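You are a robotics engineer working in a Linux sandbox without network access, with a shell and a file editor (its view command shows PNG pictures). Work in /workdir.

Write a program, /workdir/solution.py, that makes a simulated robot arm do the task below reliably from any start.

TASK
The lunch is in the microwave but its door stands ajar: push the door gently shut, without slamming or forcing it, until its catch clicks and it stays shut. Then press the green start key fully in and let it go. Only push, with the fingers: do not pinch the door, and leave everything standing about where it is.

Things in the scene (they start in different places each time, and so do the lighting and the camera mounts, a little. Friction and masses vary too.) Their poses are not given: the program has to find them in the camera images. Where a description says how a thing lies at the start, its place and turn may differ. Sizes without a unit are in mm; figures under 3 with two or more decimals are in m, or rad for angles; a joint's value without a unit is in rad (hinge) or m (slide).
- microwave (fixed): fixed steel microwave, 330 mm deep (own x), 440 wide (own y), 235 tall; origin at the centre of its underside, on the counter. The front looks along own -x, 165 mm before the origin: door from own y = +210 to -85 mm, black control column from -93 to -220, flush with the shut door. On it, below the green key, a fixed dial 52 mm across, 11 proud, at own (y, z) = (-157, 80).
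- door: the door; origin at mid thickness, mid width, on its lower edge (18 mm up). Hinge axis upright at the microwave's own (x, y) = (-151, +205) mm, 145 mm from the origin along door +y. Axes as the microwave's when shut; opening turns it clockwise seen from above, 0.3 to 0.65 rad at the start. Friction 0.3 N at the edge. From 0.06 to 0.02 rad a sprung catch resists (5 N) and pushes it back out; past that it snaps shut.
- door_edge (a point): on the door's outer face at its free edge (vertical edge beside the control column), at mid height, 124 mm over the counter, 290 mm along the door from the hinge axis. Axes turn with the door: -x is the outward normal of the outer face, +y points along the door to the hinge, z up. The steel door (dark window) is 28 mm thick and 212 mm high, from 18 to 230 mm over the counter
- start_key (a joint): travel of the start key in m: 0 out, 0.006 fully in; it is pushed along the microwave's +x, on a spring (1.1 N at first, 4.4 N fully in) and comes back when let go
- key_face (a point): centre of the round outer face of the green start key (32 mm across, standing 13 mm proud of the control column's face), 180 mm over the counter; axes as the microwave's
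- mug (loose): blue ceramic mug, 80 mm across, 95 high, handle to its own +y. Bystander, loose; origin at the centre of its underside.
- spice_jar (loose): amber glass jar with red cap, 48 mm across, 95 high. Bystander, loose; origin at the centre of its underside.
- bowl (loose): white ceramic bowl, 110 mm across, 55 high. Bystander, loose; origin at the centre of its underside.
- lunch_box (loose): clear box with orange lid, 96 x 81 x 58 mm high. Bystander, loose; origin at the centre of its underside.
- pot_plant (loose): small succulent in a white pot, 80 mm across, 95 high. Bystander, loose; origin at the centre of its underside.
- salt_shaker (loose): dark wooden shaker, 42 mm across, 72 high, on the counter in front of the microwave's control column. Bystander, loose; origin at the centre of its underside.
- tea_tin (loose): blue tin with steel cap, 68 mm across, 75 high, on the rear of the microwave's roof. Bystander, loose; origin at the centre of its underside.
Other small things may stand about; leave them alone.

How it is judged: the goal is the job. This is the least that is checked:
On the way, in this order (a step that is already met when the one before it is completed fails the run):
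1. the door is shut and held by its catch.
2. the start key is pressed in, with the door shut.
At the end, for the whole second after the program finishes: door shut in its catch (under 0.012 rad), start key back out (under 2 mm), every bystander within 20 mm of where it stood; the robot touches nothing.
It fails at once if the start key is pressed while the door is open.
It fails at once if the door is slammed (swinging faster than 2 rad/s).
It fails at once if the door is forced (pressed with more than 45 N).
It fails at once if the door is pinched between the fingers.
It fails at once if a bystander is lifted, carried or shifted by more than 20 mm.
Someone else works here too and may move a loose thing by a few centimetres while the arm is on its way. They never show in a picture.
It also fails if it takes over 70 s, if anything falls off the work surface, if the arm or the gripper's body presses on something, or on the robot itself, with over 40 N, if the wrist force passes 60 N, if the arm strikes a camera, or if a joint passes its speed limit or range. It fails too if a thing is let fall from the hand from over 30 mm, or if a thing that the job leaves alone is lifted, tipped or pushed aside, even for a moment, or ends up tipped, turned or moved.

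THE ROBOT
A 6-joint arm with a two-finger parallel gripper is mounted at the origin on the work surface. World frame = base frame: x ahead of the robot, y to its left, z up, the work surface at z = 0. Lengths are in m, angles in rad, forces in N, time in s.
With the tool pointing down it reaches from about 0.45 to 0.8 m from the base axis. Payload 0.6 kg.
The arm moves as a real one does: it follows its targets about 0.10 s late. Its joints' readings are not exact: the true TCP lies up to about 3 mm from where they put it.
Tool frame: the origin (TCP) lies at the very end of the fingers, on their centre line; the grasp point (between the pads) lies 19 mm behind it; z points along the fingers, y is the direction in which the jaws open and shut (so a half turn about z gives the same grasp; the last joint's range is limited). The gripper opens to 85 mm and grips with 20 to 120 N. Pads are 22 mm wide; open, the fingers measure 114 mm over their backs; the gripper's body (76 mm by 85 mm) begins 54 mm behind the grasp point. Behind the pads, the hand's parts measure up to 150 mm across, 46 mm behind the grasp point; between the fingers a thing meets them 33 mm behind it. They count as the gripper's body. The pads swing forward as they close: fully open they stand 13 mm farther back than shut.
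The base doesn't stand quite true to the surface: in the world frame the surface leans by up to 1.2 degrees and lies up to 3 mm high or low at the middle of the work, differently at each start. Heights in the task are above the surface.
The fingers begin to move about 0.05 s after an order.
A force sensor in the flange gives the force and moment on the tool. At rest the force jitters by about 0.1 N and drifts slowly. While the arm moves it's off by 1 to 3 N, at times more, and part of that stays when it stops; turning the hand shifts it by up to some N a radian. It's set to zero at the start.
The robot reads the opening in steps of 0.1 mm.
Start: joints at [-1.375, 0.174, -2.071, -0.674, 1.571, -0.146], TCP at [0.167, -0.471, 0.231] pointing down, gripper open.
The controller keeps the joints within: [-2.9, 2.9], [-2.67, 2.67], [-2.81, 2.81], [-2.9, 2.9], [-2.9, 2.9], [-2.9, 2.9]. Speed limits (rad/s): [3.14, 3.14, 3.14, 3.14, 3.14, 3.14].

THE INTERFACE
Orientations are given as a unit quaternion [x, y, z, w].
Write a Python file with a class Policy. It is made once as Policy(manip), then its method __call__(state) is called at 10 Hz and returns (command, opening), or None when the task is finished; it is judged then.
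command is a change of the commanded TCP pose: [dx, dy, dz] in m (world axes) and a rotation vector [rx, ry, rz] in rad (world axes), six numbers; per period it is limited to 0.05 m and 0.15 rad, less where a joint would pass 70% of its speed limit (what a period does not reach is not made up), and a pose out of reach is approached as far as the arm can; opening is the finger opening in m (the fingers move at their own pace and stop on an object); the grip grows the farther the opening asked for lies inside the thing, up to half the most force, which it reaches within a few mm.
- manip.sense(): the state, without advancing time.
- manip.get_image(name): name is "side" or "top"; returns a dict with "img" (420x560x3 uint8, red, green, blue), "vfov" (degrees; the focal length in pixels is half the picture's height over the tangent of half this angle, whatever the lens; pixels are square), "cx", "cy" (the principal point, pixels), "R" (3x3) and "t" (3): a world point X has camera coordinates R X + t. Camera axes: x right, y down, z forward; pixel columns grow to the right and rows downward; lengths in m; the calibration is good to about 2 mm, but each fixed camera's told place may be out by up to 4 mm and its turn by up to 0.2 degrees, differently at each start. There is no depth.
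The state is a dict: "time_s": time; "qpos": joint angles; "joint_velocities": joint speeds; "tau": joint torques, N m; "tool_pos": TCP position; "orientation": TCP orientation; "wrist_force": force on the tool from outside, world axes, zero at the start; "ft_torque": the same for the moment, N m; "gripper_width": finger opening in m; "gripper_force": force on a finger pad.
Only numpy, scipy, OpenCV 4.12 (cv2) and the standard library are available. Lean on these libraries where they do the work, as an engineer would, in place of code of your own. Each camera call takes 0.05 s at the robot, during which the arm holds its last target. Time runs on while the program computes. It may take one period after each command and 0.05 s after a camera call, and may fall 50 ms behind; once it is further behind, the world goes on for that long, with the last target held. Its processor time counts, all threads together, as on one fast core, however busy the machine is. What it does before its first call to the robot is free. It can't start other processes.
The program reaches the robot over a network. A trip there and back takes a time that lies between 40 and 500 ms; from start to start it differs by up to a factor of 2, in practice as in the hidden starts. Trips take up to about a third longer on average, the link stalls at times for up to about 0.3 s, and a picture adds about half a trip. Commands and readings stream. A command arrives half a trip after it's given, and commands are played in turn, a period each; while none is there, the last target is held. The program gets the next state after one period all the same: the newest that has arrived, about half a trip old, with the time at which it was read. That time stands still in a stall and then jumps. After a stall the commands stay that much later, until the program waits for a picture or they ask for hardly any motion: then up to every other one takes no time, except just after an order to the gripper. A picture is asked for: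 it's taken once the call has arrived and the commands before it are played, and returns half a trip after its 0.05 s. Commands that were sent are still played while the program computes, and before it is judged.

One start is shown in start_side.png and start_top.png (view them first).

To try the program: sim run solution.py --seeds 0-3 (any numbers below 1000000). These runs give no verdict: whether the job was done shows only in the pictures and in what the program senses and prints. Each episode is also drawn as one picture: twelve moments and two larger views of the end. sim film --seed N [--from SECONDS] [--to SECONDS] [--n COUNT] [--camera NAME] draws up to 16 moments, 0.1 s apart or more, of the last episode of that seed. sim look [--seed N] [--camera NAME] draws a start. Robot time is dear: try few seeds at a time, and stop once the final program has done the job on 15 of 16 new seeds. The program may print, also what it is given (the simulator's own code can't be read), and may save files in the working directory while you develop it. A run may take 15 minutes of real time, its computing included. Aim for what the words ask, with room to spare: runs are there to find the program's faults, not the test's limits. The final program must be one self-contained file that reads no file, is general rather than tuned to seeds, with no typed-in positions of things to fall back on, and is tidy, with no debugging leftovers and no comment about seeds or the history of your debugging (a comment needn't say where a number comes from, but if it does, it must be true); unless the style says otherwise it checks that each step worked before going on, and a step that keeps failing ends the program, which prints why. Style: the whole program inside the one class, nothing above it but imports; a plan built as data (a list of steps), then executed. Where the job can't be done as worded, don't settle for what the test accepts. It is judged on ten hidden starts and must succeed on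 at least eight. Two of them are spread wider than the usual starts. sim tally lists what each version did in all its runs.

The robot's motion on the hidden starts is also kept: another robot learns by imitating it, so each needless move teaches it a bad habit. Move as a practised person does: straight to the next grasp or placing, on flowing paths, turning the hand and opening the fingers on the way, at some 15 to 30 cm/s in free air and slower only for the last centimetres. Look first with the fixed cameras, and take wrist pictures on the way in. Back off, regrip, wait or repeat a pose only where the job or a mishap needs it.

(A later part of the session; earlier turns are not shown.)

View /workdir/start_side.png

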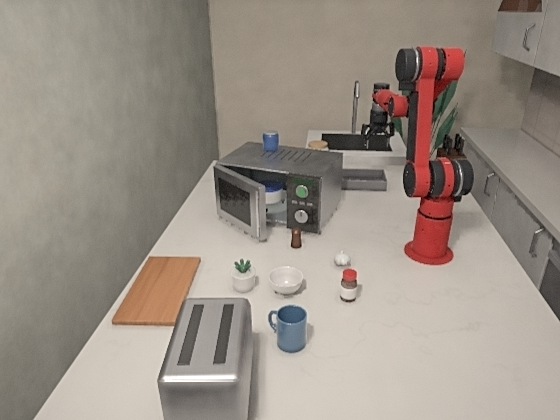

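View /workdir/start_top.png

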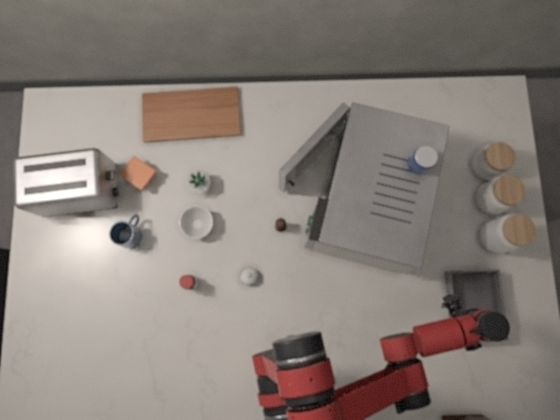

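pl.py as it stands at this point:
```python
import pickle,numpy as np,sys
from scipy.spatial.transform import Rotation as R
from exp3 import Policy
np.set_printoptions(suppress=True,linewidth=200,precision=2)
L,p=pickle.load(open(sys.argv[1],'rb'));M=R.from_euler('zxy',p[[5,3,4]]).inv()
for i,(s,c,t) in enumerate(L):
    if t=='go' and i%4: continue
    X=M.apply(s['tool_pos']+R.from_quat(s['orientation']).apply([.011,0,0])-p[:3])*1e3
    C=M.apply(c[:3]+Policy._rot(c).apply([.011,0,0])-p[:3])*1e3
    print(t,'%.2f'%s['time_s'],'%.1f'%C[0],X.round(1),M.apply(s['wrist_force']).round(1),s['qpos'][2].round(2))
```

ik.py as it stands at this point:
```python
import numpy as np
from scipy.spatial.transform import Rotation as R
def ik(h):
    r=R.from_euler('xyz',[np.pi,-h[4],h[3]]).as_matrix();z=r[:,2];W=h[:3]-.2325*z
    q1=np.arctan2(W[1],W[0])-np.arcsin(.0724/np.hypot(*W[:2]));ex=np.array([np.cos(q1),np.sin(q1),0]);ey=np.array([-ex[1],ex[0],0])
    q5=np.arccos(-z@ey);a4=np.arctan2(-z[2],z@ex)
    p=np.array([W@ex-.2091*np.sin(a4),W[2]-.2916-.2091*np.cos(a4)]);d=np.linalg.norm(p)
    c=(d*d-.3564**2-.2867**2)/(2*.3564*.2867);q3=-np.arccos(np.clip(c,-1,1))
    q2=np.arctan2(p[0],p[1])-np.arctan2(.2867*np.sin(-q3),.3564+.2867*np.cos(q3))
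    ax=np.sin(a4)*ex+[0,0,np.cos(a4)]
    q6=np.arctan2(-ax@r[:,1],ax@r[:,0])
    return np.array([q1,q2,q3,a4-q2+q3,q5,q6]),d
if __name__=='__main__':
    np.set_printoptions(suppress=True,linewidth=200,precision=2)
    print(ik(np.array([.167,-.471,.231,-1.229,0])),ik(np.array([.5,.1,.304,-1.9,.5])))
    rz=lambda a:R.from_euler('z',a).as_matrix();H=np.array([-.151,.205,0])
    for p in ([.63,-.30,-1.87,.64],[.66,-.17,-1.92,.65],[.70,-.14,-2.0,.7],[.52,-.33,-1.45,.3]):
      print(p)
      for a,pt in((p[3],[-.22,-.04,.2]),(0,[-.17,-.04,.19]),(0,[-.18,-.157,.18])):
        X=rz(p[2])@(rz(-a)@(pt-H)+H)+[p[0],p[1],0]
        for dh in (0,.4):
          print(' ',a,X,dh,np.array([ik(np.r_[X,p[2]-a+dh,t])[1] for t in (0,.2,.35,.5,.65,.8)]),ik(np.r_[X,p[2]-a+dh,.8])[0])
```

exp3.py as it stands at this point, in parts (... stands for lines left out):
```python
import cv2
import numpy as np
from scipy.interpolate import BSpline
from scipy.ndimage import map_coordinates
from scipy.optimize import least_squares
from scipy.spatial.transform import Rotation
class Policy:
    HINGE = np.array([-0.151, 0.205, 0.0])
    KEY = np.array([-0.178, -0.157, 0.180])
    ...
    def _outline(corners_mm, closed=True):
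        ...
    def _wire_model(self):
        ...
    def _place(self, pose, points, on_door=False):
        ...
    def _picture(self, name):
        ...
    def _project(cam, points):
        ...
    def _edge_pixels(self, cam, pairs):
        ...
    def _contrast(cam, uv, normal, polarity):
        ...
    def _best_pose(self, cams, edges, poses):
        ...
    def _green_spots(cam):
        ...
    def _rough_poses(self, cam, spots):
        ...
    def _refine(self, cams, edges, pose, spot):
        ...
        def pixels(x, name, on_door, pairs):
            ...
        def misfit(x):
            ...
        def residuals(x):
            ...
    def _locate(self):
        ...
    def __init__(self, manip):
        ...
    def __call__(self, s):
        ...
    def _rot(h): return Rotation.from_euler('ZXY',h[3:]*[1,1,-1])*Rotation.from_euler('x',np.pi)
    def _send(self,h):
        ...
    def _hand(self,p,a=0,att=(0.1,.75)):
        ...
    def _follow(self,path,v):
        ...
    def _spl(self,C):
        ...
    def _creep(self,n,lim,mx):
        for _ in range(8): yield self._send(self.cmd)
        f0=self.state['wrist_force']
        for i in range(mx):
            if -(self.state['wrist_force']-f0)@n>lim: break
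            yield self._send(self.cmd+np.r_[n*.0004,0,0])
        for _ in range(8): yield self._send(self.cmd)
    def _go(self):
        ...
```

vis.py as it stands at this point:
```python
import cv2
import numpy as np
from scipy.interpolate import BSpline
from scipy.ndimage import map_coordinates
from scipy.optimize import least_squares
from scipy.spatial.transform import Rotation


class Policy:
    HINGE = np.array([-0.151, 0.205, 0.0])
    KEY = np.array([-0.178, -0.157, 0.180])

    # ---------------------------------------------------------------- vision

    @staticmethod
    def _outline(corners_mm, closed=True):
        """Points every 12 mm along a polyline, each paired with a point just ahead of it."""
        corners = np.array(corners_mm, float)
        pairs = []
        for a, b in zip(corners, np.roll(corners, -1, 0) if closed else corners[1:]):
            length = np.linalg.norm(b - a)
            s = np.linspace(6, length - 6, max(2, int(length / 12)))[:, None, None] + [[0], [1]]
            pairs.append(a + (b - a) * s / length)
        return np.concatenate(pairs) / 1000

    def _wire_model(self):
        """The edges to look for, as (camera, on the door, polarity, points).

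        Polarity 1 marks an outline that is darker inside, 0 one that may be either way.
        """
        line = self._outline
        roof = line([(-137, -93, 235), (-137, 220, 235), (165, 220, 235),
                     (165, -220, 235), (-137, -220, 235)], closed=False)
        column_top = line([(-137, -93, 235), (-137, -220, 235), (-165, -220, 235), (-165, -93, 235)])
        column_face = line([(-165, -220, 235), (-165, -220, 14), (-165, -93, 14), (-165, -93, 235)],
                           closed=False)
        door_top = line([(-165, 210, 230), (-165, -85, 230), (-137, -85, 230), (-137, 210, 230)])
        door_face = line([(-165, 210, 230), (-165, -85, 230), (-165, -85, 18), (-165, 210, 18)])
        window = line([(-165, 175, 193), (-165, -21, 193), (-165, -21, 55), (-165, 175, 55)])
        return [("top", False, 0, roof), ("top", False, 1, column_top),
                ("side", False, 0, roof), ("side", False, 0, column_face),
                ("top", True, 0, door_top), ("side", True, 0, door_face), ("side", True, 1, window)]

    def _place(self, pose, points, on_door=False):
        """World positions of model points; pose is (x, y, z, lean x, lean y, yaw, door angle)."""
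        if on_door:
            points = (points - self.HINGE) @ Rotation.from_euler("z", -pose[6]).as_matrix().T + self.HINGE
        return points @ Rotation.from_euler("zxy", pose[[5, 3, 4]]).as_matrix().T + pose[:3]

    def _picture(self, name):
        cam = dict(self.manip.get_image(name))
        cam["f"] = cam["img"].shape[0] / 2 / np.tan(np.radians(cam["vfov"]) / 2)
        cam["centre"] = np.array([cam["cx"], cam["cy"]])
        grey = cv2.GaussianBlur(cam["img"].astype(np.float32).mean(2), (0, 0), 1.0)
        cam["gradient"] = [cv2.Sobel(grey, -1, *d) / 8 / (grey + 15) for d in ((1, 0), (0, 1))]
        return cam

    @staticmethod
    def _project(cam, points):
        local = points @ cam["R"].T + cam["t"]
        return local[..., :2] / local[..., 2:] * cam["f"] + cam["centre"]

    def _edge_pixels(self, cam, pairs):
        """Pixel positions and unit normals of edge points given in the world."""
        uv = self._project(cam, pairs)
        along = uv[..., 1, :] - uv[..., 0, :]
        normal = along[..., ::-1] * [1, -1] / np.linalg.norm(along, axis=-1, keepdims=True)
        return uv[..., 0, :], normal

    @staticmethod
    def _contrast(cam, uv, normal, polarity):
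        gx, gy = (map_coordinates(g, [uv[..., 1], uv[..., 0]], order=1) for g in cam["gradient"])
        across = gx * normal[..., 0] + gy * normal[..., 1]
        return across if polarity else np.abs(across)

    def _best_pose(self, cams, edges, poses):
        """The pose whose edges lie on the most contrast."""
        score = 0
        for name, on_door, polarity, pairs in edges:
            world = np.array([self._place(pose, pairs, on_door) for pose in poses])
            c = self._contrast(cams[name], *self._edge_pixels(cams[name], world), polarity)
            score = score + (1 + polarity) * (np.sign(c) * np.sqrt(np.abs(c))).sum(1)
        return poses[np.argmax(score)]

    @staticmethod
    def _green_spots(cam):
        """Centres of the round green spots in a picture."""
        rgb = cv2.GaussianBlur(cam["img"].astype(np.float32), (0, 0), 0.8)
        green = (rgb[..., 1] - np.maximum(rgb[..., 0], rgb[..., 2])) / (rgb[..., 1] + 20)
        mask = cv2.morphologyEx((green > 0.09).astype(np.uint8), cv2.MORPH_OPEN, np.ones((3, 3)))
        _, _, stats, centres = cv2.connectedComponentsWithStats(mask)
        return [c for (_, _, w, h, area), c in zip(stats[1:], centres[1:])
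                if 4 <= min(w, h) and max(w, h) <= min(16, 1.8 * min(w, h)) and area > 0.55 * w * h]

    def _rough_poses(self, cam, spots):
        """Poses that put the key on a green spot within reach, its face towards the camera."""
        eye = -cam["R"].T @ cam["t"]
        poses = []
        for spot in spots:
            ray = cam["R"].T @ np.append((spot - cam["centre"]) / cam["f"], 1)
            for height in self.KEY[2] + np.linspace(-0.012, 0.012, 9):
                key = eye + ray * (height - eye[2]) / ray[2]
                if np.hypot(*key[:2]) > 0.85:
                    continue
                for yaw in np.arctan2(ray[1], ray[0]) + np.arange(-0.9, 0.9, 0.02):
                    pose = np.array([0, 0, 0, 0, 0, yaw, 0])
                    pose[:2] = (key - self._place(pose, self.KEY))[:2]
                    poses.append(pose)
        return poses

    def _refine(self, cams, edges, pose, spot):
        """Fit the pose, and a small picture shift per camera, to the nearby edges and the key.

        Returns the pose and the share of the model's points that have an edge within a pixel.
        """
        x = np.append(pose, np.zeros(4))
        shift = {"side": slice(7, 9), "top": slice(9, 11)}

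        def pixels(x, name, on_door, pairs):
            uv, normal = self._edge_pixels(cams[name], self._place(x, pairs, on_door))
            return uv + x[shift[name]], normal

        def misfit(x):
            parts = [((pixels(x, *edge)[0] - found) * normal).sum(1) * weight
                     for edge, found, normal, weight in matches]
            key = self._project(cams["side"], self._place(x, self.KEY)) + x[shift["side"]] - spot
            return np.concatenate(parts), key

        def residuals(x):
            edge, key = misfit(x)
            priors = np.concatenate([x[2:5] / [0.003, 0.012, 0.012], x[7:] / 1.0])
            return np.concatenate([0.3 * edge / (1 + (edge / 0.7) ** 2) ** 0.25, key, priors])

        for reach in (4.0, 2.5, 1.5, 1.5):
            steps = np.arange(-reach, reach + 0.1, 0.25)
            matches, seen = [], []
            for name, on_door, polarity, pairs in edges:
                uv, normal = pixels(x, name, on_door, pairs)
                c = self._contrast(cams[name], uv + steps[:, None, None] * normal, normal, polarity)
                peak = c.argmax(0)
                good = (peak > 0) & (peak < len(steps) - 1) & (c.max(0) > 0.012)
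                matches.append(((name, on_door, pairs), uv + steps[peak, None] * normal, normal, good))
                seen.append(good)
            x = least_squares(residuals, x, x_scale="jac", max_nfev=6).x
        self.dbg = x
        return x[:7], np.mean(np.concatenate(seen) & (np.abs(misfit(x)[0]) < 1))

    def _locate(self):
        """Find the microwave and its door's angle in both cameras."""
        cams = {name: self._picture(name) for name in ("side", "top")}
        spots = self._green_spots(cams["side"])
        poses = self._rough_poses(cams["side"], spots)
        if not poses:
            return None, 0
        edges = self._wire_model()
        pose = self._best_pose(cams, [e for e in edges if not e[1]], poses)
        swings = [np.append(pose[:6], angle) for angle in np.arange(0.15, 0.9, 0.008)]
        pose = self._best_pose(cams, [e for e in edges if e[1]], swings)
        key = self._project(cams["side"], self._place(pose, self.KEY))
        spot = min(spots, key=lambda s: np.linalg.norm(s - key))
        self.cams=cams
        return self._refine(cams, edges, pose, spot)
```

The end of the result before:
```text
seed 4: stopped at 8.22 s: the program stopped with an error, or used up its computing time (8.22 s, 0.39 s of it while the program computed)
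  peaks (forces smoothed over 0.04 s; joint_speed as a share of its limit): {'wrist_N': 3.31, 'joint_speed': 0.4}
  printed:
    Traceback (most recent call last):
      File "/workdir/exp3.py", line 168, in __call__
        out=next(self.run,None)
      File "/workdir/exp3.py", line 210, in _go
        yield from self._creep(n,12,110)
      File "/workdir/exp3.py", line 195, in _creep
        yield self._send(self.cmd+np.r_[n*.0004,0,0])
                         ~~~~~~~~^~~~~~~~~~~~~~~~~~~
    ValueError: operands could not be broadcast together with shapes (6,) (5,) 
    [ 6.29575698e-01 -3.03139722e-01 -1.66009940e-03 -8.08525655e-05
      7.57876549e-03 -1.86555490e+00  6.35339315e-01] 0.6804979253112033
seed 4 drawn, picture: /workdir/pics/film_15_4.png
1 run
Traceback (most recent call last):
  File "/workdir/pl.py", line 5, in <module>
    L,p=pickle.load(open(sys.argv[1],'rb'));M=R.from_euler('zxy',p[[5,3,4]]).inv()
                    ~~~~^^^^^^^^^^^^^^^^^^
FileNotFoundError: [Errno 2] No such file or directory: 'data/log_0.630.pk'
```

```bash
cd /workdir; sed -i 's/n\*.0004,0,0\]/n*.0004,0,0,0]/' exp3.py; sim run exp3.py --seeds 4; python3 pl.py data/log_0.630.pk
```

```text
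seed 4: ran (26.27 s, 0.39 s of it while the program computed)
  peaks (forces smoothed over 0.04 s; joint_speed as a share of its limit): {'wrist_N': 14.84, 'joint_speed': 0.4}
  printed:
    [ 6.29575698e-01 -3.03139722e-01 -1.66009940e-03 -8.08525655e-05
      7.57876549e-03 -1.86555490e+00  6.35339315e-01] 0.6804979253112033
seed 4 drawn, picture: /workdir/pics/film_16_4.png
1 run
go 0.00 302.0 [ 303.2 -389.6  225.3] [0. 0. 0.] -2.07
go 1.27 265.7 [ 301.8 -389.2  227.9] [-0.3  0.2 -0.6] -2.07
go 1.71 183.1 [ 269.1 -373.6  266.1] [ 1.2 -0.6 -0.4] -2.07
go 2.12 94.1 [ 184.2 -338.5  306.3] [-0.5 -2.1  1.2] -2.13
go 2.52 3.8 [  94.7 -301.   325.1] [-0.1 -1.5  0.3] -2.22
go 2.94 -86.6 [   0.6 -260.3  334.5] [-4.7 -1.7  0.1] -2.27
go 3.33 -176.2 [ -87.9 -221.2  334.7] [-1.6  0.3 -0.2] -2.23
go 3.73 -263.9 [-177.5 -178.4  331.1] [-2.9  0.1  0.6] -2.08
go 3.97 -344.5 [-229.1 -152.   326.6] [-1.  -1.  -2.4] -1.93
go 4.53 -374.6 [-320.9  -94.3  313.8] [-4.  -0.5 -2.3] -1.54
go 4.94 -335.5 [-378.8  -20.7  281.3] [-4.8 -1.4 -1. ] -1.06
arc 5.34 -314.1 [-347.8   33.3  212.6] [-3.3 -1.  -1.6] -0.98
arc 5.43 -309.2 [-337.7   35.5  201.6] [-4.1 -1.2 -2.5] -1.01
arc 5.53 -303.3 [-327.5   33.8  193.5] [-3.8 -0.4 -3.1] -1.06
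arc 5.64 -297.2 [-320.    30.4  190.9] [-4.7 -0.8 -1.4] -1.1
arc 5.73 -291.0 [-317.4   28.9  192.3] [-3.6 -0.5 -1.1] -1.12
arc 5.83 -284.7 [-315.6   27.7  193.2] [-4.2  0.1 -1. ] -1.11
arc 5.92 -278.2 [-311.1   24.9  193.7] [-3.4 -0.4 -2.1] -1.11
arc 6.03 -271.6 [-304.9   20.5  195.6] [-4.2  0.5 -1.4] -1.12
arc 6.14 -264.9 [-297.9   15.1  195.8] [-4.8 -0.2 -2.2] -1.13
arc 6.24 -258.1 [-291.6   10.5  195.9] [-4.3 -0.9 -0.7] -1.14
arc 6.33 -251.1 [-285.8    6.5  196. ] [-4.  -1.5 -0.9] -1.15
arc 6.44 -244.1 [-278.9    2.   196.1] [-4.1 -0.2 -1.5] -1.16
arc 6.53 -237.0 [-272.8   -1.7  196.1] [-4.6  0.7 -1.1] -1.17
arc 6.63 -229.8 [-266.2   -5.5  196.2] [-3.9 -0.1 -0.6] -1.18
arc 6.71 -222.6 [-261.1   -8.2  196.2] [-3.9 -0.5 -0.6] -1.19
arc 6.84 -215.3 [-251.9  -12.6  196.2] [-4.7  0.1 -0.6] -1.2
arc 6.94 -207.9 [-244.9  -15.8  196.2] [-5.6  0.3  1.1] -1.2
arc 7.03 -200.5 [-238.4  -18.4  196.3] [-3.8 -0.3 -0.2] -1.21
arc 7.12 -194.0 [-232.5  -20.6  196.3] [-3.9 -0.1 -1.4] -1.22
arc 7.23 -191.3 [-224.1  -23.5  196.3] [-3.7 -0.4 -0. ] -1.23
latch 7.33 -191.3 [-216.8  -25.7  196.3] [-4.7  0.4  0.4] -1.24
latch 7.44 -191.3 [-208.8  -27.8  196.4] [-3.8 -1.4 -0.6] -1.26
latch 7.53 -191.3 [-202.   -29.6  196.3] [-3.9 -0.2  0.7] -1.27
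latch 7.63 -191.3 [-195.4  -31.2  195.8] [-4.  -1.4 -0.2] -1.29
latch 7.74 -191.3 [-191.6  -31.9  195.4] [-3.5 -0.4  0.1] -1.29
latch 7.83 -191.3 [-191.2  -32.   195.4] [-3.6 -0.4 -0.5] -1.3
latch 7.94 -191.3 [-191.2  -31.8  195.6] [-4.  -0.8 -0.3] -1.3
latch 8.04 -191.3 [-191.2  -31.8  195.6] [-4.1 -0.7 -0.7] -1.3
latch 8.12 -190.9 [-191.1  -31.8  195.6] [-3.9 -0.7 -0.2] -1.3
latch 8.24 -190.5 [-191.1  -31.8  195.6] [-4.2 -0.7 -0.6] -1.3
latch 8.33 -190.1 [-191.1  -31.8  195.6] [-4.6 -0.9 -0.3] -1.3
latch 8.44 -189.7 [-191.1  -31.8  195.6] [-4.6 -0.9 -0.3] -1.3
latch 8.53 -189.3 [-191.   -31.8  195.6] [-4.1 -0.9 -0.5] -1.3
latch 8.64 -188.9 [-190.5  -31.7  195.5] [-3.6 -0.3 -0.2] -1.3
latch 8.73 -188.5 [-190.   -31.8  195.3] [-3.8 -0.5 -0.1] -1.3
latch 8.82 -188.1 [-189.6  -31.8  195.1] [-3.7 -0.5  0.1] -1.3
latch 8.93 -187.7 [-189.1  -31.8  194.9] [-3.8 -0.5  0.2] -1.3
latch 9.04 -187.3 [-188.7  -31.9  194.9] [-3.4 -1.   0.1] -1.3
latch 9.14 -186.9 [-188.3  -32.   194.9] [-3.3 -0.2 -0.1] -1.3
latch 9.23 -186.5 [-188.   -32.   194.9] [-3.7 -0.4 -0. ] -1.3
latch 9.34 -186.1 [-187.5  -32.   195. ] [-3.5 -0.9 -0. ] -1.31
latch 9.44 -185.7 [-187.1  -31.9  195.1] [-3.9 -0.7 -0.4] -1.31
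latch 9.53 -185.3 [-186.8  -31.9  195.2] [-3.8 -1.   0.2] -1.31
latch 9.62 -184.9 [-186.4  -31.9  195.2] [-3.7 -0.9  0.1] -1.31
latch 9.72 -184.5 [-186.   -31.9  195.3] [-3.8 -1.1 -0.4] -1.31
latch 9.84 -184.1 [-185.5  -31.8  195.3] [-3.6 -1.  -0. ] -1.31
latch 9.94 -183.7 [-185.1  -31.8  195.3] [-3.8 -1.1 -0. ] -1.31
latch 10.04 -183.3 [-184.7  -31.8  195.3] [-3.6 -1.5 -0.3] -1.31
latch 10.13 -182.9 [-184.3  -31.8  195.3] [-3.6 -1.2 -0.2] -1.31
latch 10.24 -182.5 [-183.9  -31.8  195.3] [-4.3 -1.3 -0.3] -1.31
latch 10.34 -182.1 [-183.5  -31.8  195.3] [-3.5 -1.1 -0.3] -1.31
latch 10.43 -181.7 [-183.1  -31.8  195.3] [-3.6 -1.7 -0.1] -1.32
latch 10.53 -181.3 [-182.8  -31.8  195.3] [-3.6 -1.3 -0.1] -1.32
latch 10.64 -180.9 [-182.5  -31.8  195.3] [-4.3 -1.4  0.2] -1.32
latch 10.74 -180.5 [-182.3  -31.9  195.3] [-4.6 -1.8  0.1] -1.32
latch 10.82 -180.1 [-182.1  -31.9  195.3] [-5.  -1.8  0.2] -1.32
latch 10.94 -179.7 [-181.8  -31.9  195.3] [-6.2 -2.   0.6] -1.32
latch 11.03 -179.3 [-181.5  -31.9  195.3] [-6.7 -2.5  0.8] -1.32
latch 11.14 -178.9 [-181.1  -31.9  195.3] [-7.4 -2.5  1.1] -1.32
latch 11.23 -178.5 [-180.8  -31.9  195.3] [-7.9 -3.1  1.5] -1.32
latch 11.34 -178.1 [-180.4  -32.   195.3] [-8.4 -4.1  1.8] -1.32
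latch 11.44 -177.7 [-180.1  -32.   195.3] [-8.9 -4.1  1.9] -1.32
latch 11.53 -177.3 [-179.9  -32.   195.3] [-9.3 -4.3  1.6] -1.33
latch 11.63 -176.9 [-179.6  -32.   195.3] [-9.1 -4.3  1.7] -1.33
latch 11.73 -176.5 [-179.3  -32.   195.3] [-9.7 -4.1  2. ] -1.33
latch 11.84 -176.1 [-179.   -32.1  195.3] [-9.5 -4.3  2.3] -1.33
latch 11.94 -175.7 [-178.6  -32.1  195.3] [-9.4 -4.3  2.6] -1.33
latch 12.04 -175.3 [-178.3  -32.1  195.3] [-9.5 -4.7  2.1] -1.33
latch 12.14 -174.9 [-177.8  -32.1  195.3] [-8.2 -4.5  2. ] -1.33
latch 12.23 -174.5 [-176.8  -32.1  195.2] [-8.5 -4.5  1.4] -1.33
latch 12.34 -174.1 [-175.8  -32.   195.2] [-7.7 -3.5  1.7] -1.33
latch 12.44 -173.7 [-174.8  -32.   195.1] [-5.8 -3.   0.6] -1.33
latch 12.54 -173.3 [-173.8  -31.8  195.1] [-3.8 -1.3 -0.3] -1.33
latch 12.62 -172.9 [-173.   -31.7  195.2] [-3.4 -1.1  0.1] -1.34
latch 12.73 -172.5 [-172.8  -31.5  195.6] [-3.5 -0.8 -0.1] -1.34
latch 12.84 -172.1 [-172.7  -31.7  195.5] [-3.3 -0.8 -0.1] -1.34
latch 12.90 -171.7 [-172.7  -31.7  195.4] [-3.4 -0.9  0. ] -1.34
latch 13.04 -171.3 [-172.5  -31.8  195.4] [-3.4 -0.7  0. ] -1.34
latch 13.13 -170.9 [-172.2  -31.8  195.3] [-3.1 -1.  -0.2] -1.34
latch 13.22 -170.5 [-171.9  -31.8  195.3] [-3.2 -0.9 -0.3] -1.34
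latch 13.34 -170.1 [-171.5  -31.8  195.3] [-3.6 -1.4  0.2] -1.34
latch 13.43 -169.7 [-171.1  -31.8  195.3] [-4.2 -1.  -0.2] -1.34
latch 13.53 -169.3 [-170.8  -31.8  195.2] [-3.4 -0.9  0.1] -1.34
latch 13.61 -168.9 [-170.5  -31.9  195.2] [-3.6 -0.9 -0.3] -1.34
latch 13.72 -168.5 [-170.   -31.9  195.2] [-3.6 -1.   0.1] -1.34
latch 13.84 -168.1 [-169.6  -31.9  195.2] [-3.4 -0.4 -0.1] -1.35
latch 13.93 -167.7 [-169.2  -31.9  195.2] [-3.9 -0.9  0. ] -1.35
latch 14.01 -167.3 [-168.9  -31.9  195.2] [-3.8 -0.8  0.3] -1.35
latch 14.14 -166.9 [-168.5  -31.9  195.2] [-4.5 -0.7  0. ] -1.35
latch 14.23 -166.5 [-168.5  -31.9  195.2] [-5.  -0.7  0.3] -1.35
latch 14.33 -166.1 [-168.4  -31.9  195.2] [-5.8 -0.6 -0.4] -1.35
latch 14.42 -165.7 [-168.4  -31.9  195.2] [-7.2 -0.4  0. ] -1.35
latch 14.54 -165.3 [-168.3  -31.9  195.2] [-8.8 -0.7  0.1] -1.35
latch 14.64 -164.9 [-168.2  -31.9  195.2] [-10.3  -0.4   0.1] -1.35
latch 14.72 -164.5 [-168.2  -31.9  195.2] [-10.7  -0.2   0.1] -1.35
latch 14.84 -164.1 [-168.2  -31.9  195.2] [-11.6  -0.2   0.6] -1.35
latch 14.93 -163.7 [-168.1  -31.8  195.2] [-12.2  -0.1   0. ] -1.35
latch 15.04 -163.3 [-168.1  -31.8  195.2] [-12.6   0.2   0.4] -1.36
latch 15.13 -162.9 [-168.1  -31.8  195.2] [-13.5   0.3  -0.2] -1.36
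latch 15.23 -162.5 [-168.1  -31.9  195.2] [-14.1   0.3   0.3] -1.36
latch 15.34 -162.1 [-168.   -31.8  195.2] [-14.6   0.6   0.4] -1.36
latch 15.43 -161.7 [-168.   -31.8  195.2] [-15.5  -0.    0.4] -1.36
latch 15.50 -161.7 [-168.   -31.8  195.2] [-15.9   0.    0.4] -1.36
latch 15.64 -161.7 [-168.   -31.8  195.2] [-17.2   0.4   0.5] -1.36
latch 15.74 -161.7 [-167.9  -31.8  195.2] [-17.6   0.2   0.1] -1.36
latch 15.83 -161.7 [-167.9  -31.8  195.2] [-17.9  -0.2   0.6] -1.36
latch 15.94 -161.7 [-167.9  -31.8  195.2] [-17.8   0.2   0.6] -1.36
latch 15.98 -161.7 [-167.9  -31.8  195.2] [-17.9   0.2   0.6] -1.36
latch 16.14 -161.7 [-167.9  -31.8  195.2] [-17.8  -0.2   0.2] -1.36
latch 16.23 -161.7 [-167.9  -31.8  195.2] [-17.7  -0.5   0.5] -1.36
over 16.34 -164.4 [-167.9  -31.8  195.2] [-17.6  -0.3   0.1] -1.36
over 16.42 -170.7 [-167.9  -31.8  195.2] [-17.7  -0.4   0.5] -1.36
over 16.54 -179.5 [-167.9  -31.8  195.2] [-17.7  -0.    0.3] -1.36
over 16.61 -188.6 [-167.9  -31.8  195.2] [-17.7   0.4   0.4] -1.36
over 16.74 -195.6 [-168.1  -32.   195.2] [-12.9   3.2  -1.4] -1.36
over 16.83 -200.5 [-168.5  -33.4  195.4] [-2.7 -0.5  0.9] -1.38
over 16.93 -203.8 [-174.8  -38.8  193.2] [-3.1  0.8  1. ] -1.4
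over 17.03 -205.6 [-185.   -47.6  191.9] [-4.2  2.2  1. ] -1.44
over 17.11 -206.2 [-190.9  -55.9  190.9] [-2.6 -0.7 -0.8] -1.48
over 17.23 -205.3 [-198.   -71.5  189.2] [-2.7  0.1  0.4] -1.54
over 17.33 -202.5 [-201.6  -84.7  188.1] [-4.1 -0.5  0.3] -1.6
over 17.43 -198.0 [-203.7  -97.2  187. ] [-2.6 -0.5 -0.5] -1.65
over 17.53 -192.8 [-204.7 -112.1  185.7] [-4.2 -1.8  0.6] -1.71
over 17.63 -190.0 [-204.1 -125.8  184.6] [-1.4 -0.3 -0.4] -1.76
key 17.74 -190.0 [-201.5 -140.   183.4] [-3.4  0.2  0.1] -1.82
key 17.82 -190.0 [-198.3 -148.5  182.7] [-1.6 -1.3  0.7] -1.86
key 17.94 -190.0 [-193.3 -155.   182. ] [-3.  -1.3 -0.4] -1.89
key 18.03 -190.0 [-190.4 -156.2  181.5] [-2.6 -1.   0.3] -1.9
key 18.14 -190.0 [-189.7 -156.4  181.2] [-2.9 -1.  -0.1] -1.9
key 18.24 -190.0 [-189.7 -156.3  181.3] [-2.6 -0.5 -0.1] -1.9
key 18.33 -190.0 [-189.7 -156.5  181.2] [-2.9 -0.5 -0.6] -1.9
key 18.43 -190.0 [-189.6 -156.5  181. ] [-2.8 -0.7 -0.1] -1.9
key 18.54 -189.6 [-189.6 -156.7  180.7] [-3.1 -0.8  0. ] -1.9
key 18.64 -189.2 [-189.6 -156.7  180.6] [-2.7 -0.5 -0.3] -1.9
key 18.72 -188.8 [-189.6 -156.7  180.5] [-2.9 -0.8 -0.1] -1.9
key 18.80 -188.4 [-189.6 -156.8  180.4] [-2.7 -0.6 -0.1] -1.9
key 18.92 -188.0 [-189.6 -156.8  180.4] [-2.6 -0.8 -0.3] -1.9
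key 19.04 -187.6 [-189.4 -156.9  180.2] [-2.8 -0.8  0.2] -1.91
key 19.13 -187.2 [-189.  -156.9  180.2] [-3.  -1.  -0.8] -1.91
key 19.23 -186.8 [-188.6 -156.9  180.1] [-3.  -0.9 -0.1] -1.91
key 19.34 -186.4 [-188.  -156.9  180. ] [-2.9 -0.8  0. ] -1.91
key 19.44 -186.0 [-187.6 -156.9  179.9] [-2.9 -1.4  0. ] -1.91
key 19.54 -185.6 [-187.1 -156.9  179.9] [-3.2 -1.  -0.1] -1.91
key 19.64 -185.2 [-186.7 -156.9  179.8] [-3.2 -0.8 -0.4] -1.91
key 19.74 -184.8 [-186.2 -156.9  179.8] [-3.  -1.  -0.3] -1.91
key 19.82 -184.4 [-185.9 -156.9  180. ] [-3.1 -1.4  0.3] -1.91
key 19.94 -184.0 [-185.4 -156.8  180.2] [-3.4 -0.9  0. ] -1.91
key 20.03 -183.6 [-185.1 -156.8  180.2] [-3.2 -0.7 -0.1] -1.91
key 20.14 -183.2 [-184.6 -156.8  180.2] [-3.7 -0.8  0.1] -1.92
key 20.24 -182.8 [-184.2 -156.8  180.3] [-3.2 -1.2 -0.4] -1.92
key 20.34 -182.4 [-183.8 -156.8  180.3] [-2.9 -1.1 -0. ] -1.92
key 20.42 -182.0 [-183.5 -156.8  180.3] [-3.2 -1.  -0.3] -1.92
key 20.54 -181.6 [-183.  -156.8  180.3] [-2.9 -1.  -0.1] -1.92
key 20.62 -181.2 [-182.7 -156.8  180.3] [-3.2 -0.7 -0. ] -1.92
key 20.73 -180.8 [-182.3 -156.8  180.3] [-3. -1. -0.] -1.92
key 20.84 -180.4 [-181.8 -156.8  180.3] [-3.2 -0.8  0. ] -1.92
key 20.92 -180.0 [-181.5 -156.8  180.3] [-2.8 -1.2 -0.2] -1.92
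key 21.02 -179.6 [-181.1 -156.8  180.3] [-3.  -1.8 -0.1] -1.92
key 21.13 -179.2 [-180.9 -156.8  180.3] [-4.  -1.7  0.3] -1.92
key 21.22 -178.8 [-180.7 -156.8  180.3] [-4.2 -1.2  0.2] -1.92
key 21.34 -178.4 [-180.2 -156.8  180.3] [-4.7 -1.3 -0.1] -1.93
key 21.42 -178.0 [-179.9 -156.8  180.3] [-4.8 -1.3  0. ] -1.93
key 21.53 -177.6 [-179.4 -156.8  180.3] [-4.8 -1.4  0.1] -1.93
key 21.60 -177.2 [-179.1 -156.8  180.3] [-4.9 -1.6  0.6] -1.93
key 21.74 -176.8 [-178.5 -156.8  180.3] [-5.9 -1.6  0.4] -1.93
key 21.82 -176.4 [-178.2 -156.8  180.3] [-5.8 -1.4  0.5] -1.93
key 21.93 -176.0 [-177.7 -156.8  180.3] [-6.  -1.7  0.8] -1.93
key 22.03 -175.6 [-177.3 -156.8  180.3] [-7.1 -1.1  0.2] -1.93
key 22.14 -175.2 [-176.9 -156.8  180.3] [-6.7 -1.1  0.5] -1.93
key 22.24 -174.8 [-176.5 -156.8  180.3] [-7.1 -1.2  0.4] -1.93
key 22.34 -174.4 [-176.1 -156.8  180.3] [-7.1 -1.   0.4] -1.93
key 22.44 -174.0 [-175.7 -156.8  180.3] [-7.6 -1.6  0.5] -1.93
key 22.54 -173.6 [-175.3 -156.8  180.3] [-7.8 -1.4  0.5] -1.94
key 22.62 -173.2 [-175.  -156.8  180.3] [-7.8 -1.6  0.8] -1.94
key 22.74 -172.8 [-174.7 -156.8  180.3] [-8.9 -1.6  1.1] -1.94
key 22.84 -172.4 [-174.7 -156.8  180.3] [-10.1  -1.8   1.1] -1.94
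key 22.93 -172.0 [-174.7 -156.8  180.3] [-10.2  -1.8   0.9] -1.94
key 23.04 -171.6 [-174.6 -156.8  180.3] [-12.   -2.1   1.3] -1.94
key 23.14 -171.6 [-174.6 -156.8  180.3] [-12.7  -2.1   1.3] -1.94
key 23.24 -171.6 [-174.6 -156.8  180.3] [-13.5  -2.2   1.7] -1.94
key 23.32 -171.6 [-174.6 -156.8  180.3] [-14.5  -2.6   1.6] -1.94
key 23.43 -171.6 [-174.5 -156.8  180.3] [-15.   -2.6   1.8] -1.94
key 23.52 -171.6 [-174.5 -156.8  180.3] [-15.2  -2.7   2. ] -1.94
key 23.63 -171.6 [-174.5 -156.8  180.3] [-15.2  -2.5   1.5] -1.94
key 23.73 -171.6 [-174.5 -156.8  180.3] [-15.1  -2.5   2.3] -1.94
key 23.82 -171.6 [-174.5 -156.8  180.3] [-15.2  -2.8   2. ] -1.94
out 23.93 -174.6 [-174.5 -156.8  180.3] [-15.   -2.6   1.9] -1.94
out 24.04 -181.7 [-174.5 -156.8  180.3] [-15.4  -2.4   2. ] -1.94
out 24.13 -191.3 [-174.5 -156.8  180.3] [-15.1  -2.5   1.5] -1.94
out 24.24 -200.8 [-174.5 -156.8  180.3] [-15.2  -2.6   1.7] -1.94
out 24.34 -210.3 [-174.8 -156.9  180.3] [-6.7  1.3 -1.2] -1.94
out 24.44 -219.9 [-179.4 -157.1  180.5] [-4.1  0.6 -2. ] -1.93
out 24.53 -227.0 [-186.9 -156.9  180.7] [-2.4 -1.7 -0.7] -1.91
out 24.63 -230.0 [-196.9 -156.7  180.8] [-2.6 -1.6 -0.9] -1.89
out 24.74 -230.0 [-207.2 -156.8  180.7] [-2.9 -0.4 -0.9] -1.86
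```

View /workdir/pics/film_16_4.png

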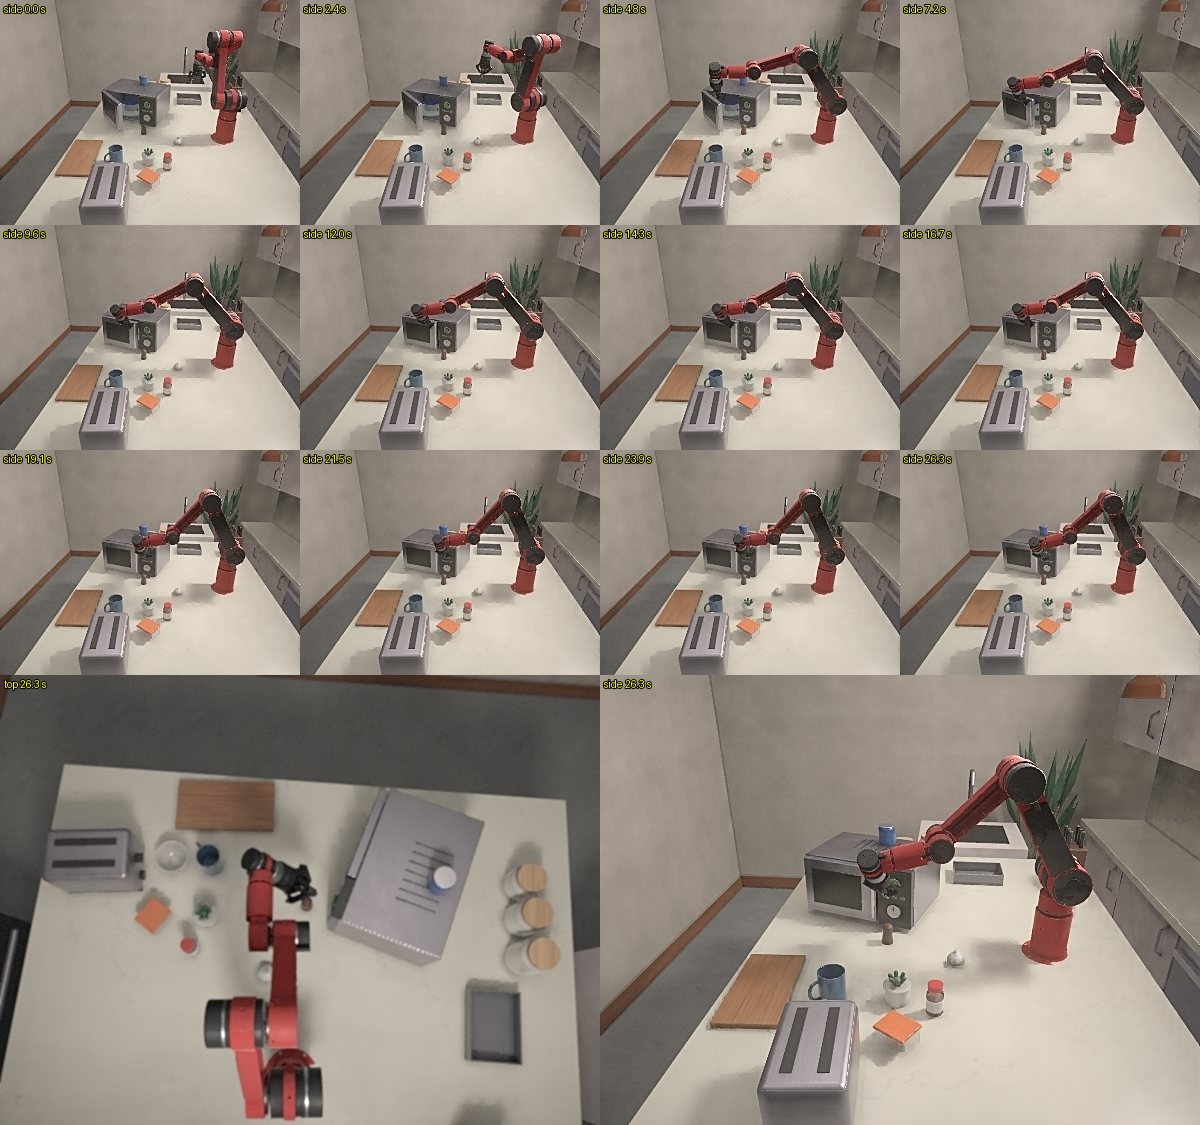

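```bash
cd /workdir; cat > solution.py <<'E'
import cv2
import numpy as np
from scipy.interpolate import BSpline
from scipy.ndimage import map_coordinates
from scipy.optimize import least_squares
from scipy.spatial.transform import Rotation


class Policy:
    """Push the microwave's door shut with the closed fingers, then press its start key.

    A scene pose is (x, y, z, lean about x, lean about y, yaw, door angle).
    A hand pose is (TCP x, y, z, tilt about x, tilt about y, spin about the vertical).
    An attitude is (pitch towards the face to be pushed, lean towards the hinge).
    """

    # The microwave, in its own frame with the door shut.
    HINGE = np.array([-0.151, 0.205, 0.0])
    KEY = np.array([-0.178, -0.157, 0.180])
    PUSH_POINT = np.array([-0.165, -0.035, 0.195])    # on the door, between window and handle
    INWARD = np.array([1.0, 0.0, 0.0])
    KEY_TRAVEL = 0.006
    CLEAR_HEIGHT = 0.33                               # above the roof and the tin on it

    # The arm.
    PERIOD = 0.1
    START_TARGET = np.array([0.167, -0.471, 0.231])   # at the start the arm hangs a little below it
    SHOULDER_HEIGHT, SIDE_OFFSET, WRIST_LINK, TOOL_LENGTH = 0.2916, 0.0724, 0.2091, 0.2325
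    EASY_SPAN = (0.24, 0.55)                          # shoulder to wrist, elbow well bent
    SPAN_LIMITS = (0.15, 0.63)
    PAD_HALF_WIDTH = 0.011
    PITCH = 0.75

    # Pace and touch.
    FREE_SPEED, SWING_SPEED, TOUCH_SPEED, CATCH_SPEED, CREEP_SPEED = 0.28, 0.13, 0.07, 0.035, 0.015
    ACCELERATION, TURN_RATE = 0.5, 1.2
    DOOR_FORCE = 11.0                                 # more than the catch can hold against
    KEY_FORCE = 8.0                                   # more than the key's spring can hold against
    BUMP_FORCE = 15.0
    TRIES = 3

    class StepFailed(Exception):
        pass

    def __init__(self, manip):
        self.manip = manip
        self.state = None
        self.target = None        # the commanded hand pose
        self.speed = 0.0          # of the commanded TCP
        self.history = []         # the states so far, each once
        self.scene = None
        self.attitude = None      # for the catch and the key
        self.open_attitude = None  # for meeting the open door
        self.door_depth = 0.0     # how much deeper than seen the shut door was felt
        self.commands = self._execute([
            {"name": "find the microwave", "do": self._look, "recover": self._pause},
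            {"name": "reach the door", "do": self._reach_door, "recover": None},
            {"name": "push the door shut", "do": self._shut_door, "recover": self._back_off},
            {"name": "press the start key", "do": self._press_key, "recover": self._back_off},
            {"name": "let the key go", "do": self._let_go, "recover": self._pause},
        ])

    def __call__(self, state):
        self.state = state
        if not self.history or state["time_s"] > self.history[-1]["time_s"]:
            self.history.append(state)
        return next(self.commands, None)

    def _execute(self, plan):
        """Run the steps in turn; each checks its own result and raises StepFailed."""
        x_axis = Rotation.from_quat(self.state["orientation"]).apply([1, 0, 0])
        self.target = np.r_[self.START_TARGET, 0, 0, np.arctan2(x_axis[1], x_axis[0])]
        for step in plan:
            for _ in range(self.TRIES if step["recover"] else 1):
                try:
                    yield from step["do"]() or ()
                    break
                except self.StepFailed as reason:
                    print(f"Could not {step['name']}: {reason}.")
                    if step["recover"]:
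                        yield from step["recover"]()
            else:
                print("Giving up.")
                return

    # ----------------------------------------------------------------- steps

    def _look(self):
        self.scene, support = self._locate()
        if support < 0.5:
            raise self.StepFailed(f"only {support:.0%} of its edges match the pictures")
        self.attitude = self._easiest_attitude(
            [self.PITCH], np.arange(-0.5, 0.61, 0.05), 0.0, [self.PUSH_POINT, self.KEY])
        self.open_attitude = self._easiest_attitude(
            np.arange(self.PITCH, 0.19, -0.05), np.arange(-0.3, 0.81, 0.05),
            self.scene[6], [self.PUSH_POINT - 0.04 * self.INWARD])

    def _reach_door(self):
        """Arc over the microwave's near corner and come down in front of the open door."""
        def before_door(gap, aside=0.0, up=0.0):
            return self._hand(self.PUSH_POINT + [-gap, -aside, up], self.scene[6], self.open_attitude)

        over = before_door(0.0, aside=0.12, up=self.CLEAR_HEIGHT - self.PUSH_POINT[2])
        lifted = self.target + 0.1 * (over - self.target)
        lifted[2] = self.CLEAR_HEIGHT + 0.02
        path = self._curve([self.target, lifted, over, before_door(0.055, aside=0.03, up=0.075),
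                            before_door(0.045), before_door(0.015)])
        yield from self._follow(path, self.FREE_SPEED, end_speed=self.TOUCH_SPEED)

    def _shut_door(self):
        """Swing the door along its arc, ease it through the catch and feel it seat."""
        radius = self.HINGE[1] - self.PUSH_POINT[1]
        tip = self._own(self.target[:3] + self._tip_offset(self.target)) - self.HINGE
        rest = self.PUSH_POINT - self.HINGE
        start = np.arctan2(-tip[0], -tip[1]) - np.arctan2(-rest[0], -rest[1])
        angles = np.linspace(start, 0.005, 150)
        opening = np.clip((angles - 0.08) / max(self.scene[6] - 0.08, 0.05), 0, 1)
        attitudes = self.attitude + opening[:, None] * (self.open_attitude - self.attitude)
        path = np.array([self._hand(self.PUSH_POINT, *pair) for pair in zip(angles, attitudes)])
        path += np.linspace(1, 0, len(path))[:, None] * (self.target - path[0])
        speeds = np.minimum(
            np.interp((start - angles) * radius, [0.025, 0.05], [self.TOUCH_SPEED, self.SWING_SPEED]),
            np.interp(angles, [0.0, 0.07, 0.22], [self.CREEP_SPEED, self.CATCH_SPEED, self.SWING_SPEED]))
        depth = yield from self._push(path, speeds, self.PUSH_POINT, self.DOOR_FORCE, slack=0.015)
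        if abs(depth) > 0.012:
            raise self.StepFailed(f"it stops {depth * 1000:+.0f} mm from where it should be shut")
        self.door_depth = depth

    def _press_key(self):
        """Hop across to the key and press it to its stop, which the shut door has located."""
        bottom = self.KEY + (self.KEY_TRAVEL + self.door_depth) * self.INWARD
        away = self.target - np.r_[0.045 * self._inward(), 0, 0, 0]
        path = self._curve([self.target, away] + [
            self._hand(bottom - gap * self.INWARD, 0.0, self.attitude) for gap in (0.045, 0.025, -0.002)])
        left = np.linalg.norm(path[:, :3] - path[-1, :3], axis=1)
        speeds = np.interp(left, [0.0, 0.012, 0.05], [self.CREEP_SPEED, self.CATCH_SPEED, 0.18])
        depth = yield from self._push(path, speeds, bottom, self.KEY_FORCE, slack=0.006)
        if abs(depth) > 0.004:
            raise self.StepFailed(f"the finger stops {depth * 1000:+.0f} mm from the key's stop")

    def _let_go(self):
        yield from self._back_off()
        gap = self.KEY[0] + self.door_depth - self._depth(self.state)
        if gap < 0.01:
            raise self.StepFailed("the finger is still at the key")

    def _back_off(self):
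        """Draw the hand straight back to 5 cm in front of the microwave."""
        tip = self._own(self.target[:3] + self._tip_offset(self.target))
        distance = max(0.01, tip[0] - (self.PUSH_POINT[0] - 0.05))
        away = self.target - np.r_[distance * self._inward(), 0, 0, 0]
        self.speed = 0.0
        yield from self._follow(np.linspace(self.target, away, 50), 0.15, guarded=False)
        for _ in range(20):
            if np.linalg.norm(self.state["tool_pos"] - self.target[:3]) < 0.015:
                break
            yield self._command(self.target)

    def _pause(self):
        for _ in range(3):
            yield self._command(self.target)

    # ----------------------------------------------------------------- touch

    def _depth(self, state):
        """How far along the microwave's own x the fingertips' leading edge is."""
        edge = Rotation.from_quat(state["orientation"]).apply([-self.PAD_HALF_WIDTH, 0, 0])
        return self._own(state["tool_pos"] + edge)[0]

    def _push(self, path, speeds, stop, force, slack):
        """Follow a path up to an expected stop, then feel for the stop with the given force.

        Returns how much deeper than expected it lies. The arm is springy, so bounding how far
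        the target leads the last known position bounds the force, however late the readings are.
        """
        first = len(self.history)
        yield from self._follow(path, speeds, end_speed=self.CREEP_SPEED, guarded=False)
        inward, lead = self._inward(), 0.007
        for _ in range(60):
            depth = self._depth(self.state)
            free = [s for s in self.history[first:] if self._depth(s) < stop[0] - 0.022]
            zero = np.median([s["wrist_force"] for s in free[-6:] or self.history[-12:]], axis=0)
            load = (zero - self.state["wrist_force"]) @ inward
            halted = abs(depth - self._depth(self.history[-2])) < 0.0004
            if halted and load > force and len(self.history) > first + 8:
                self.speed = 0.0
                return depth - stop[0]
            if depth > stop[0] + slack:
                break
            room = depth + lead - self._own(self.target[:3] + self._tip_offset(self.target))[0]
            if halted and room < 0.001 and self.state is self.history[-1]:
                lead = min(lead + 0.0003, 0.012)
            advance = np.clip(0.4 * room, 0.0, self.CREEP_SPEED * self.PERIOD)
            yield self._command(self.target + np.r_[advance * inward, 0, 0, 0])
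        raise self.StepFailed("no firm stop was felt")

    # ---------------------------------------------------------------- motion

    @staticmethod
    def _rotation(hand):
        return (Rotation.from_rotvec(hand[..., 3:] * [1, 1, 0])
                * Rotation.from_rotvec(hand[..., 3:] * [0, 0, 1]) * Rotation.from_euler("x", np.pi))

    def _tip_offset(self, hand):
        """From the TCP to the edge of the fingertips that leads when the hand is pitched."""
        return self._rotation(hand).apply([-self.PAD_HALF_WIDTH, 0, 0])

    def _hand(self, point, door_angle, attitude):
        """The hand pose with the fingertips' edge on a point of the door and along its face."""
        pitch, lean = attitude
        heading = self.scene[5] - door_angle
        tilt = Rotation.from_euler("z", heading).apply([lean, -pitch, 0])
        spin = heading % (2 * np.pi) - np.pi - pitch * lean / 2
        hand = np.r_[self._place(np.append(self.scene[:6], door_angle), point, True), tilt[:2], spin]
        hand[:3] -= self._tip_offset(hand)
        return hand

    def _span(self, hand):
        """The distance from shoulder to wrist that a hand pose needs."""
        axis = self._rotation(hand).apply([0, 0, 1])
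        x, y, z = (hand[..., :3] - self.TOOL_LENGTH * axis).T
        turn = np.arctan2(y, x) - np.arcsin(self.SIDE_OFFSET / np.hypot(x, y))
        link = np.arctan2(-axis[..., 2], axis[..., 0] * np.cos(turn) + axis[..., 1] * np.sin(turn))
        return np.hypot(x * np.cos(turn) + y * np.sin(turn) - self.WRIST_LINK * np.sin(link),
                        z - self.SHOULDER_HEIGHT - self.WRIST_LINK * np.cos(link))

    def _easiest_attitude(self, pitches, leans, door_angle, points):
        """The attitude nearest the plain pitch that keeps the elbow well bent at the points."""
        def cost(attitude):
            spans = self._span(np.array([self._hand(p, door_angle, attitude) for p in points]))
            strain = np.abs(spans - np.clip(spans, *self.EASY_SPAN)).max()
            return np.hypot(attitude[0] - self.PITCH, attitude[1]) + 20 * strain

        return np.array(min(((pitch, lean) for pitch in pitches for lean in leans), key=cost))

    @staticmethod
    def _curve(controls):
        """A smooth path from the first hand pose to the last, guided by those between."""
        knots = np.r_[0, 0, 0, np.linspace(0, 1, len(controls) - 2), 1, 1, 1]
        return BSpline(knots, np.array(controls), 3)(np.linspace(0, 1, 200))

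    def _follow(self, path, speeds, end_speed=0.0, guarded=True):
        """Run along a path, carrying on at the present speed; a guarded move stops at a bump."""
        spans = self._span(path)
        if spans.min() < self.SPAN_LIMITS[0] or spans.max() > self.SPAN_LIMITS[1]:
            raise self.StepFailed("the path is out of the arm's reach")
        moves = np.diff(path, axis=0)
        lengths = np.linalg.norm(moves[:, :3], axis=1)
        s = np.r_[0, np.cumsum(lengths)]
        bend = np.linalg.norm(np.gradient(np.gradient(path[:, :3], s, axis=0), s, axis=0), axis=1)
        turning = np.linalg.norm(np.gradient(path[:, 3:], s, axis=0), axis=1)
        limit = np.minimum(np.sqrt(self.ACCELERATION / (bend + 1e-6)), self.TURN_RATE / (turning + 1e-6))
        limit = np.minimum(limit, speeds)
        limit[[0, -1]] = self.speed, end_speed
        v = np.sqrt((limit ** 2 + 2 * self.ACCELERATION * np.abs(s[:, None] - s)).min(1))
        times = np.r_[0, np.cumsum(2 * lengths / (v[1:] + v[:-1]))]
        zero = self.state["wrist_force"]
        for t in np.linspace(0, times[-1], int(np.ceil(times[-1] / self.PERIOD)) + 1)[1:]:
            if guarded and np.linalg.norm(self.state["wrist_force"] - zero) > self.BUMP_FORCE:
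                raise self.StepFailed("the hand bumped into something")
            yield self._command(np.array([np.interp(t, times, column) for column in path.T]))
        self.speed = end_speed

    def _command(self, hand):
        """The command that moves the target to a hand pose, with the fingers shut."""
        turn = self._rotation(hand) * self._rotation(self.target).inv()
        command = np.r_[hand[:3] - self.target[:3], turn.as_rotvec()]
        self.target = hand
        return command, 0.0

    # ---------------------------------------------------------------- frames

    @staticmethod
    def _axes(scene):
        return Rotation.from_euler("zxy", scene[[5, 3, 4]]).as_matrix()

    def _place(self, scene, points, on_door=False):
        """World positions of points of the microwave or its door."""
        if on_door:
            swing = Rotation.from_euler("z", -scene[6]).as_matrix()
            points = (points - self.HINGE) @ swing.T + self.HINGE
        return points @ self._axes(scene).T + scene[:3]

    def _own(self, point):
        return (point - self.scene[:3]) @ self._axes(self.scene)

    def _inward(self):
        return self._axes(self.scene) @ self.INWARD

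E
python3 - <<'E'
v=open('/workdir/vis.py').read()
v=v[v.index("    # ---------------------------------------------------------------- vision"):]
a=v.index("    def _place(");b=v.index("    def _picture(")
v=v[:a]+v[b:]
v=v.replace("        self.dbg = x\n","").replace("        self.cams=cams\n","")
v=v.replace("            return None, 0\n","            raise self.StepFailed(\"no green key is in sight\")\n")
open('/workdir/solution.py','a').write(v)
E
cat > off.py <<'E'
# offline: joint ranges and clearances of the planned motion on a perfect arm
import numpy as np,sys
from solution import Policy
from ik import ik
from scipy.spatial.transform import Rotation as R
np.set_printoptions(suppress=True,linewidth=200,precision=3)
def box(hx,hy,z0,z1): return np.array([(x,y,-z) for x in np.linspace(-hx,hx,3) for y in np.linspace(-hy,hy,9) for z in np.linspace(z0,z1,4)])/1e3
fing=np.vstack([box(11,9,0,20),box(14,30,25,45)]);body=np.vstack([box(20,45,45,55),box(20,66,58,85),box(38,43,73,230)])
def sd(P,lo,hi):
    q=np.maximum(np.array(lo)/1e3-P,P-np.array(hi)/1e3);return (np.linalg.norm(np.maximum(q,0),axis=-1)+np.minimum(q.max(-1),0)).min()
def run(sc):
    p=Policy(None);p._locate=lambda:(sc,1)
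    p.state={'wrist_force':np.zeros(3)};p.target=np.r_[p.START_TARGET,0,0,-1.229];p._look()
    T=[];tag=[]
    def push(path,speeds,stop,force,slack):
        yield from p._follow(path,speeds,.015,False);p.speed=0
        return 0
    p._push=push
    for i,g in enumerate((p._reach_door,p._shut_door,p._press_key)):
        for c in g(): T.append(p.target);tag.append(i)
    Q=[];cl=dict(door_reach=1,body_door=1,mw=1,tin=1,arm=1,low=1);a=sc[6]
    for h,t in zip(T,tag):
        r=p._rotation(h);z=r.apply([0,0,1]);
        import ik as K
        W=h[:3]-.2325*z;q1=np.arctan2(W[1],W[0])-np.arcsin(.0724/np.hypot(*W[:2]));ex=np.array([np.cos(q1),np.sin(q1),0]);ey=np.array([-ex[1],ex[0],0])
        q5=np.arccos(-z@ey);a4=np.arctan2(-z[2],z@ex);ax=np.sin(a4)*ex+[0,0,np.cos(a4)];w1=W-.2091*ax
        pp=np.array([w1@ex,w1[2]-.2916]);d=np.linalg.norm(pp);q3=-np.arccos((d*d-.3564**2-.2867**2)/(2*.3564*.2867));q2=np.arctan2(*pp)-np.arctan2(.2867*np.sin(-q3),.3564+.2867*np.cos(q3))
        m=r.as_matrix();Q.append([q1,q2,q3,a4-q2+q3,q5,np.arctan2(-ax@m[:,1],ax@m[:,0])])
        F=p._own(r.apply(fing)+h[:3]);B=p._own(r.apply(body)+h[:3]);A=p._own(np.vstack([np.linspace(W,w1,6),np.linspace(w1,w1-.13*ey,4)]))
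        if t==1:
            tip=F.mean(0)*0+p._own(h[:3]+p._tip_offset(h))-p.HINGE;a=min(a,np.arctan2(-tip[0],-tip[1])-np.arctan2(.014,.24))
        dd=lambda P:sd(R.from_euler('z',a).apply(P-p.HINGE)+p.HINGE,(-165,-85,18),(-137,210,230))
        if t==0: cl['door_reach']=min(cl['door_reach'],dd(F[F[:,2]>.225]) if (F[:,2]>.225).any() else 1)
        cl['body_door']=min(cl['body_door'],dd(B))
        cl['mw']=min(cl['mw'],sd(np.vstack([F,B]) if t==0 else B,(-137,-220,0),(165,220,235)),sd(B,(-165,-220,0),(-137,-93,235)))
        cl['tin']=min(cl['tin'],sd(np.vstack([F,B]),(10,-200,235),(165,200,310)))
        cl['arm']=min(cl['arm'],sd(A,(-165,-220,0),(165,220,235))-.045,dd(A)-.045,sd(A,(10,-200,235),(165,200,310))-.045)
        cl['low']=min(cl['low'],B[:,2].min(),A[:,2].min()-.045)
    Q=np.array(Q);T=np.array(T)
    return np.r_[Q.min(0),Q.max(0),abs(np.diff(Q,axis=0)).max()*10,list(cl.values()),len(T)/10,p.attitude,p.open_attitude,abs(p._rotation(T[-1]).apply([0,1,0])@p._inward())]
rng=np.random.default_rng(0)
for w in (1,1.5):
    O=[]
    for i in range(120):
        u=rng.uniform(-1,1,4);u=np.sign(u)*abs(u)**.4*w
        sc=np.array([.6+.05*u[0],-.245+.08*u[1],0,0,0,-1.71+.2*u[2],.475+.175*np.clip(u[3],-1.2,1.2)])
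        try:O.append(run(sc))
        except Policy.StepFailed as e: print(' fail',sc[[0,1,5,6]],e)
    O=np.array(O);print(w,'qmin',O[:,:6].min(0),'qmax',O[:,6:12].max(0),'qd',O[:,12].max());print('door_reach body_door mw tin arm low',O[:,13:19].min(0),np.percentile(O[:,13:19],10,axis=0));print(O[:,19:].min(0),O[:,19:].max(0))
E
python3 off.py
```

```text
1 qmin [-1.373 -0.441 -2.432 -1.55   0.752 -1.829] qmax [ 0.412  1.058 -0.942  0.485  1.58  -0.024] qd 1.1865294962590411
door_reach body_door mw tin arm low [ 0.016 -0.002  0.027  0.017  0.038  0.176] [ 0.017 -0.001  0.028  0.02   0.079  0.184]
[ 7.    0.75 -0.3   0.2  -0.    0.  ] [ 8.6    0.75  -0.     0.75   0.8    0.023]
 fail [ 0.664 -0.17  -1.938  0.685] the path is out of the arm's reach
 fail [ 0.651 -0.186 -1.98   0.645] the path is out of the arm's reach
 fail [ 0.67  -0.154 -1.928  0.685] the path is out of the arm's reach
 fail [ 0.674 -0.304 -1.96   0.684] the path is out of the arm's reach
 fail [ 0.658 -0.141 -1.974  0.673] the path is out of the arm's reach
 fail [ 0.666 -0.177 -1.957  0.652] the path is out of the arm's reach
1.5 qmin [-1.373 -0.593 -2.43  -1.783  0.689 -2.064] qmax [ 0.474  1.206 -0.481  0.534  1.577  0.212] qd 1.536337747820814
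door_reach body_door mw tin arm low [ 0.016 -0.002  0.025  0.007  0.038  0.162] [ 0.017 -0.002  0.026  0.018  0.075  0.171]
[ 6.9   0.75 -0.5   0.2  -0.    0.  ] [8.9   0.75  0.2   0.75  0.8   0.035]
```

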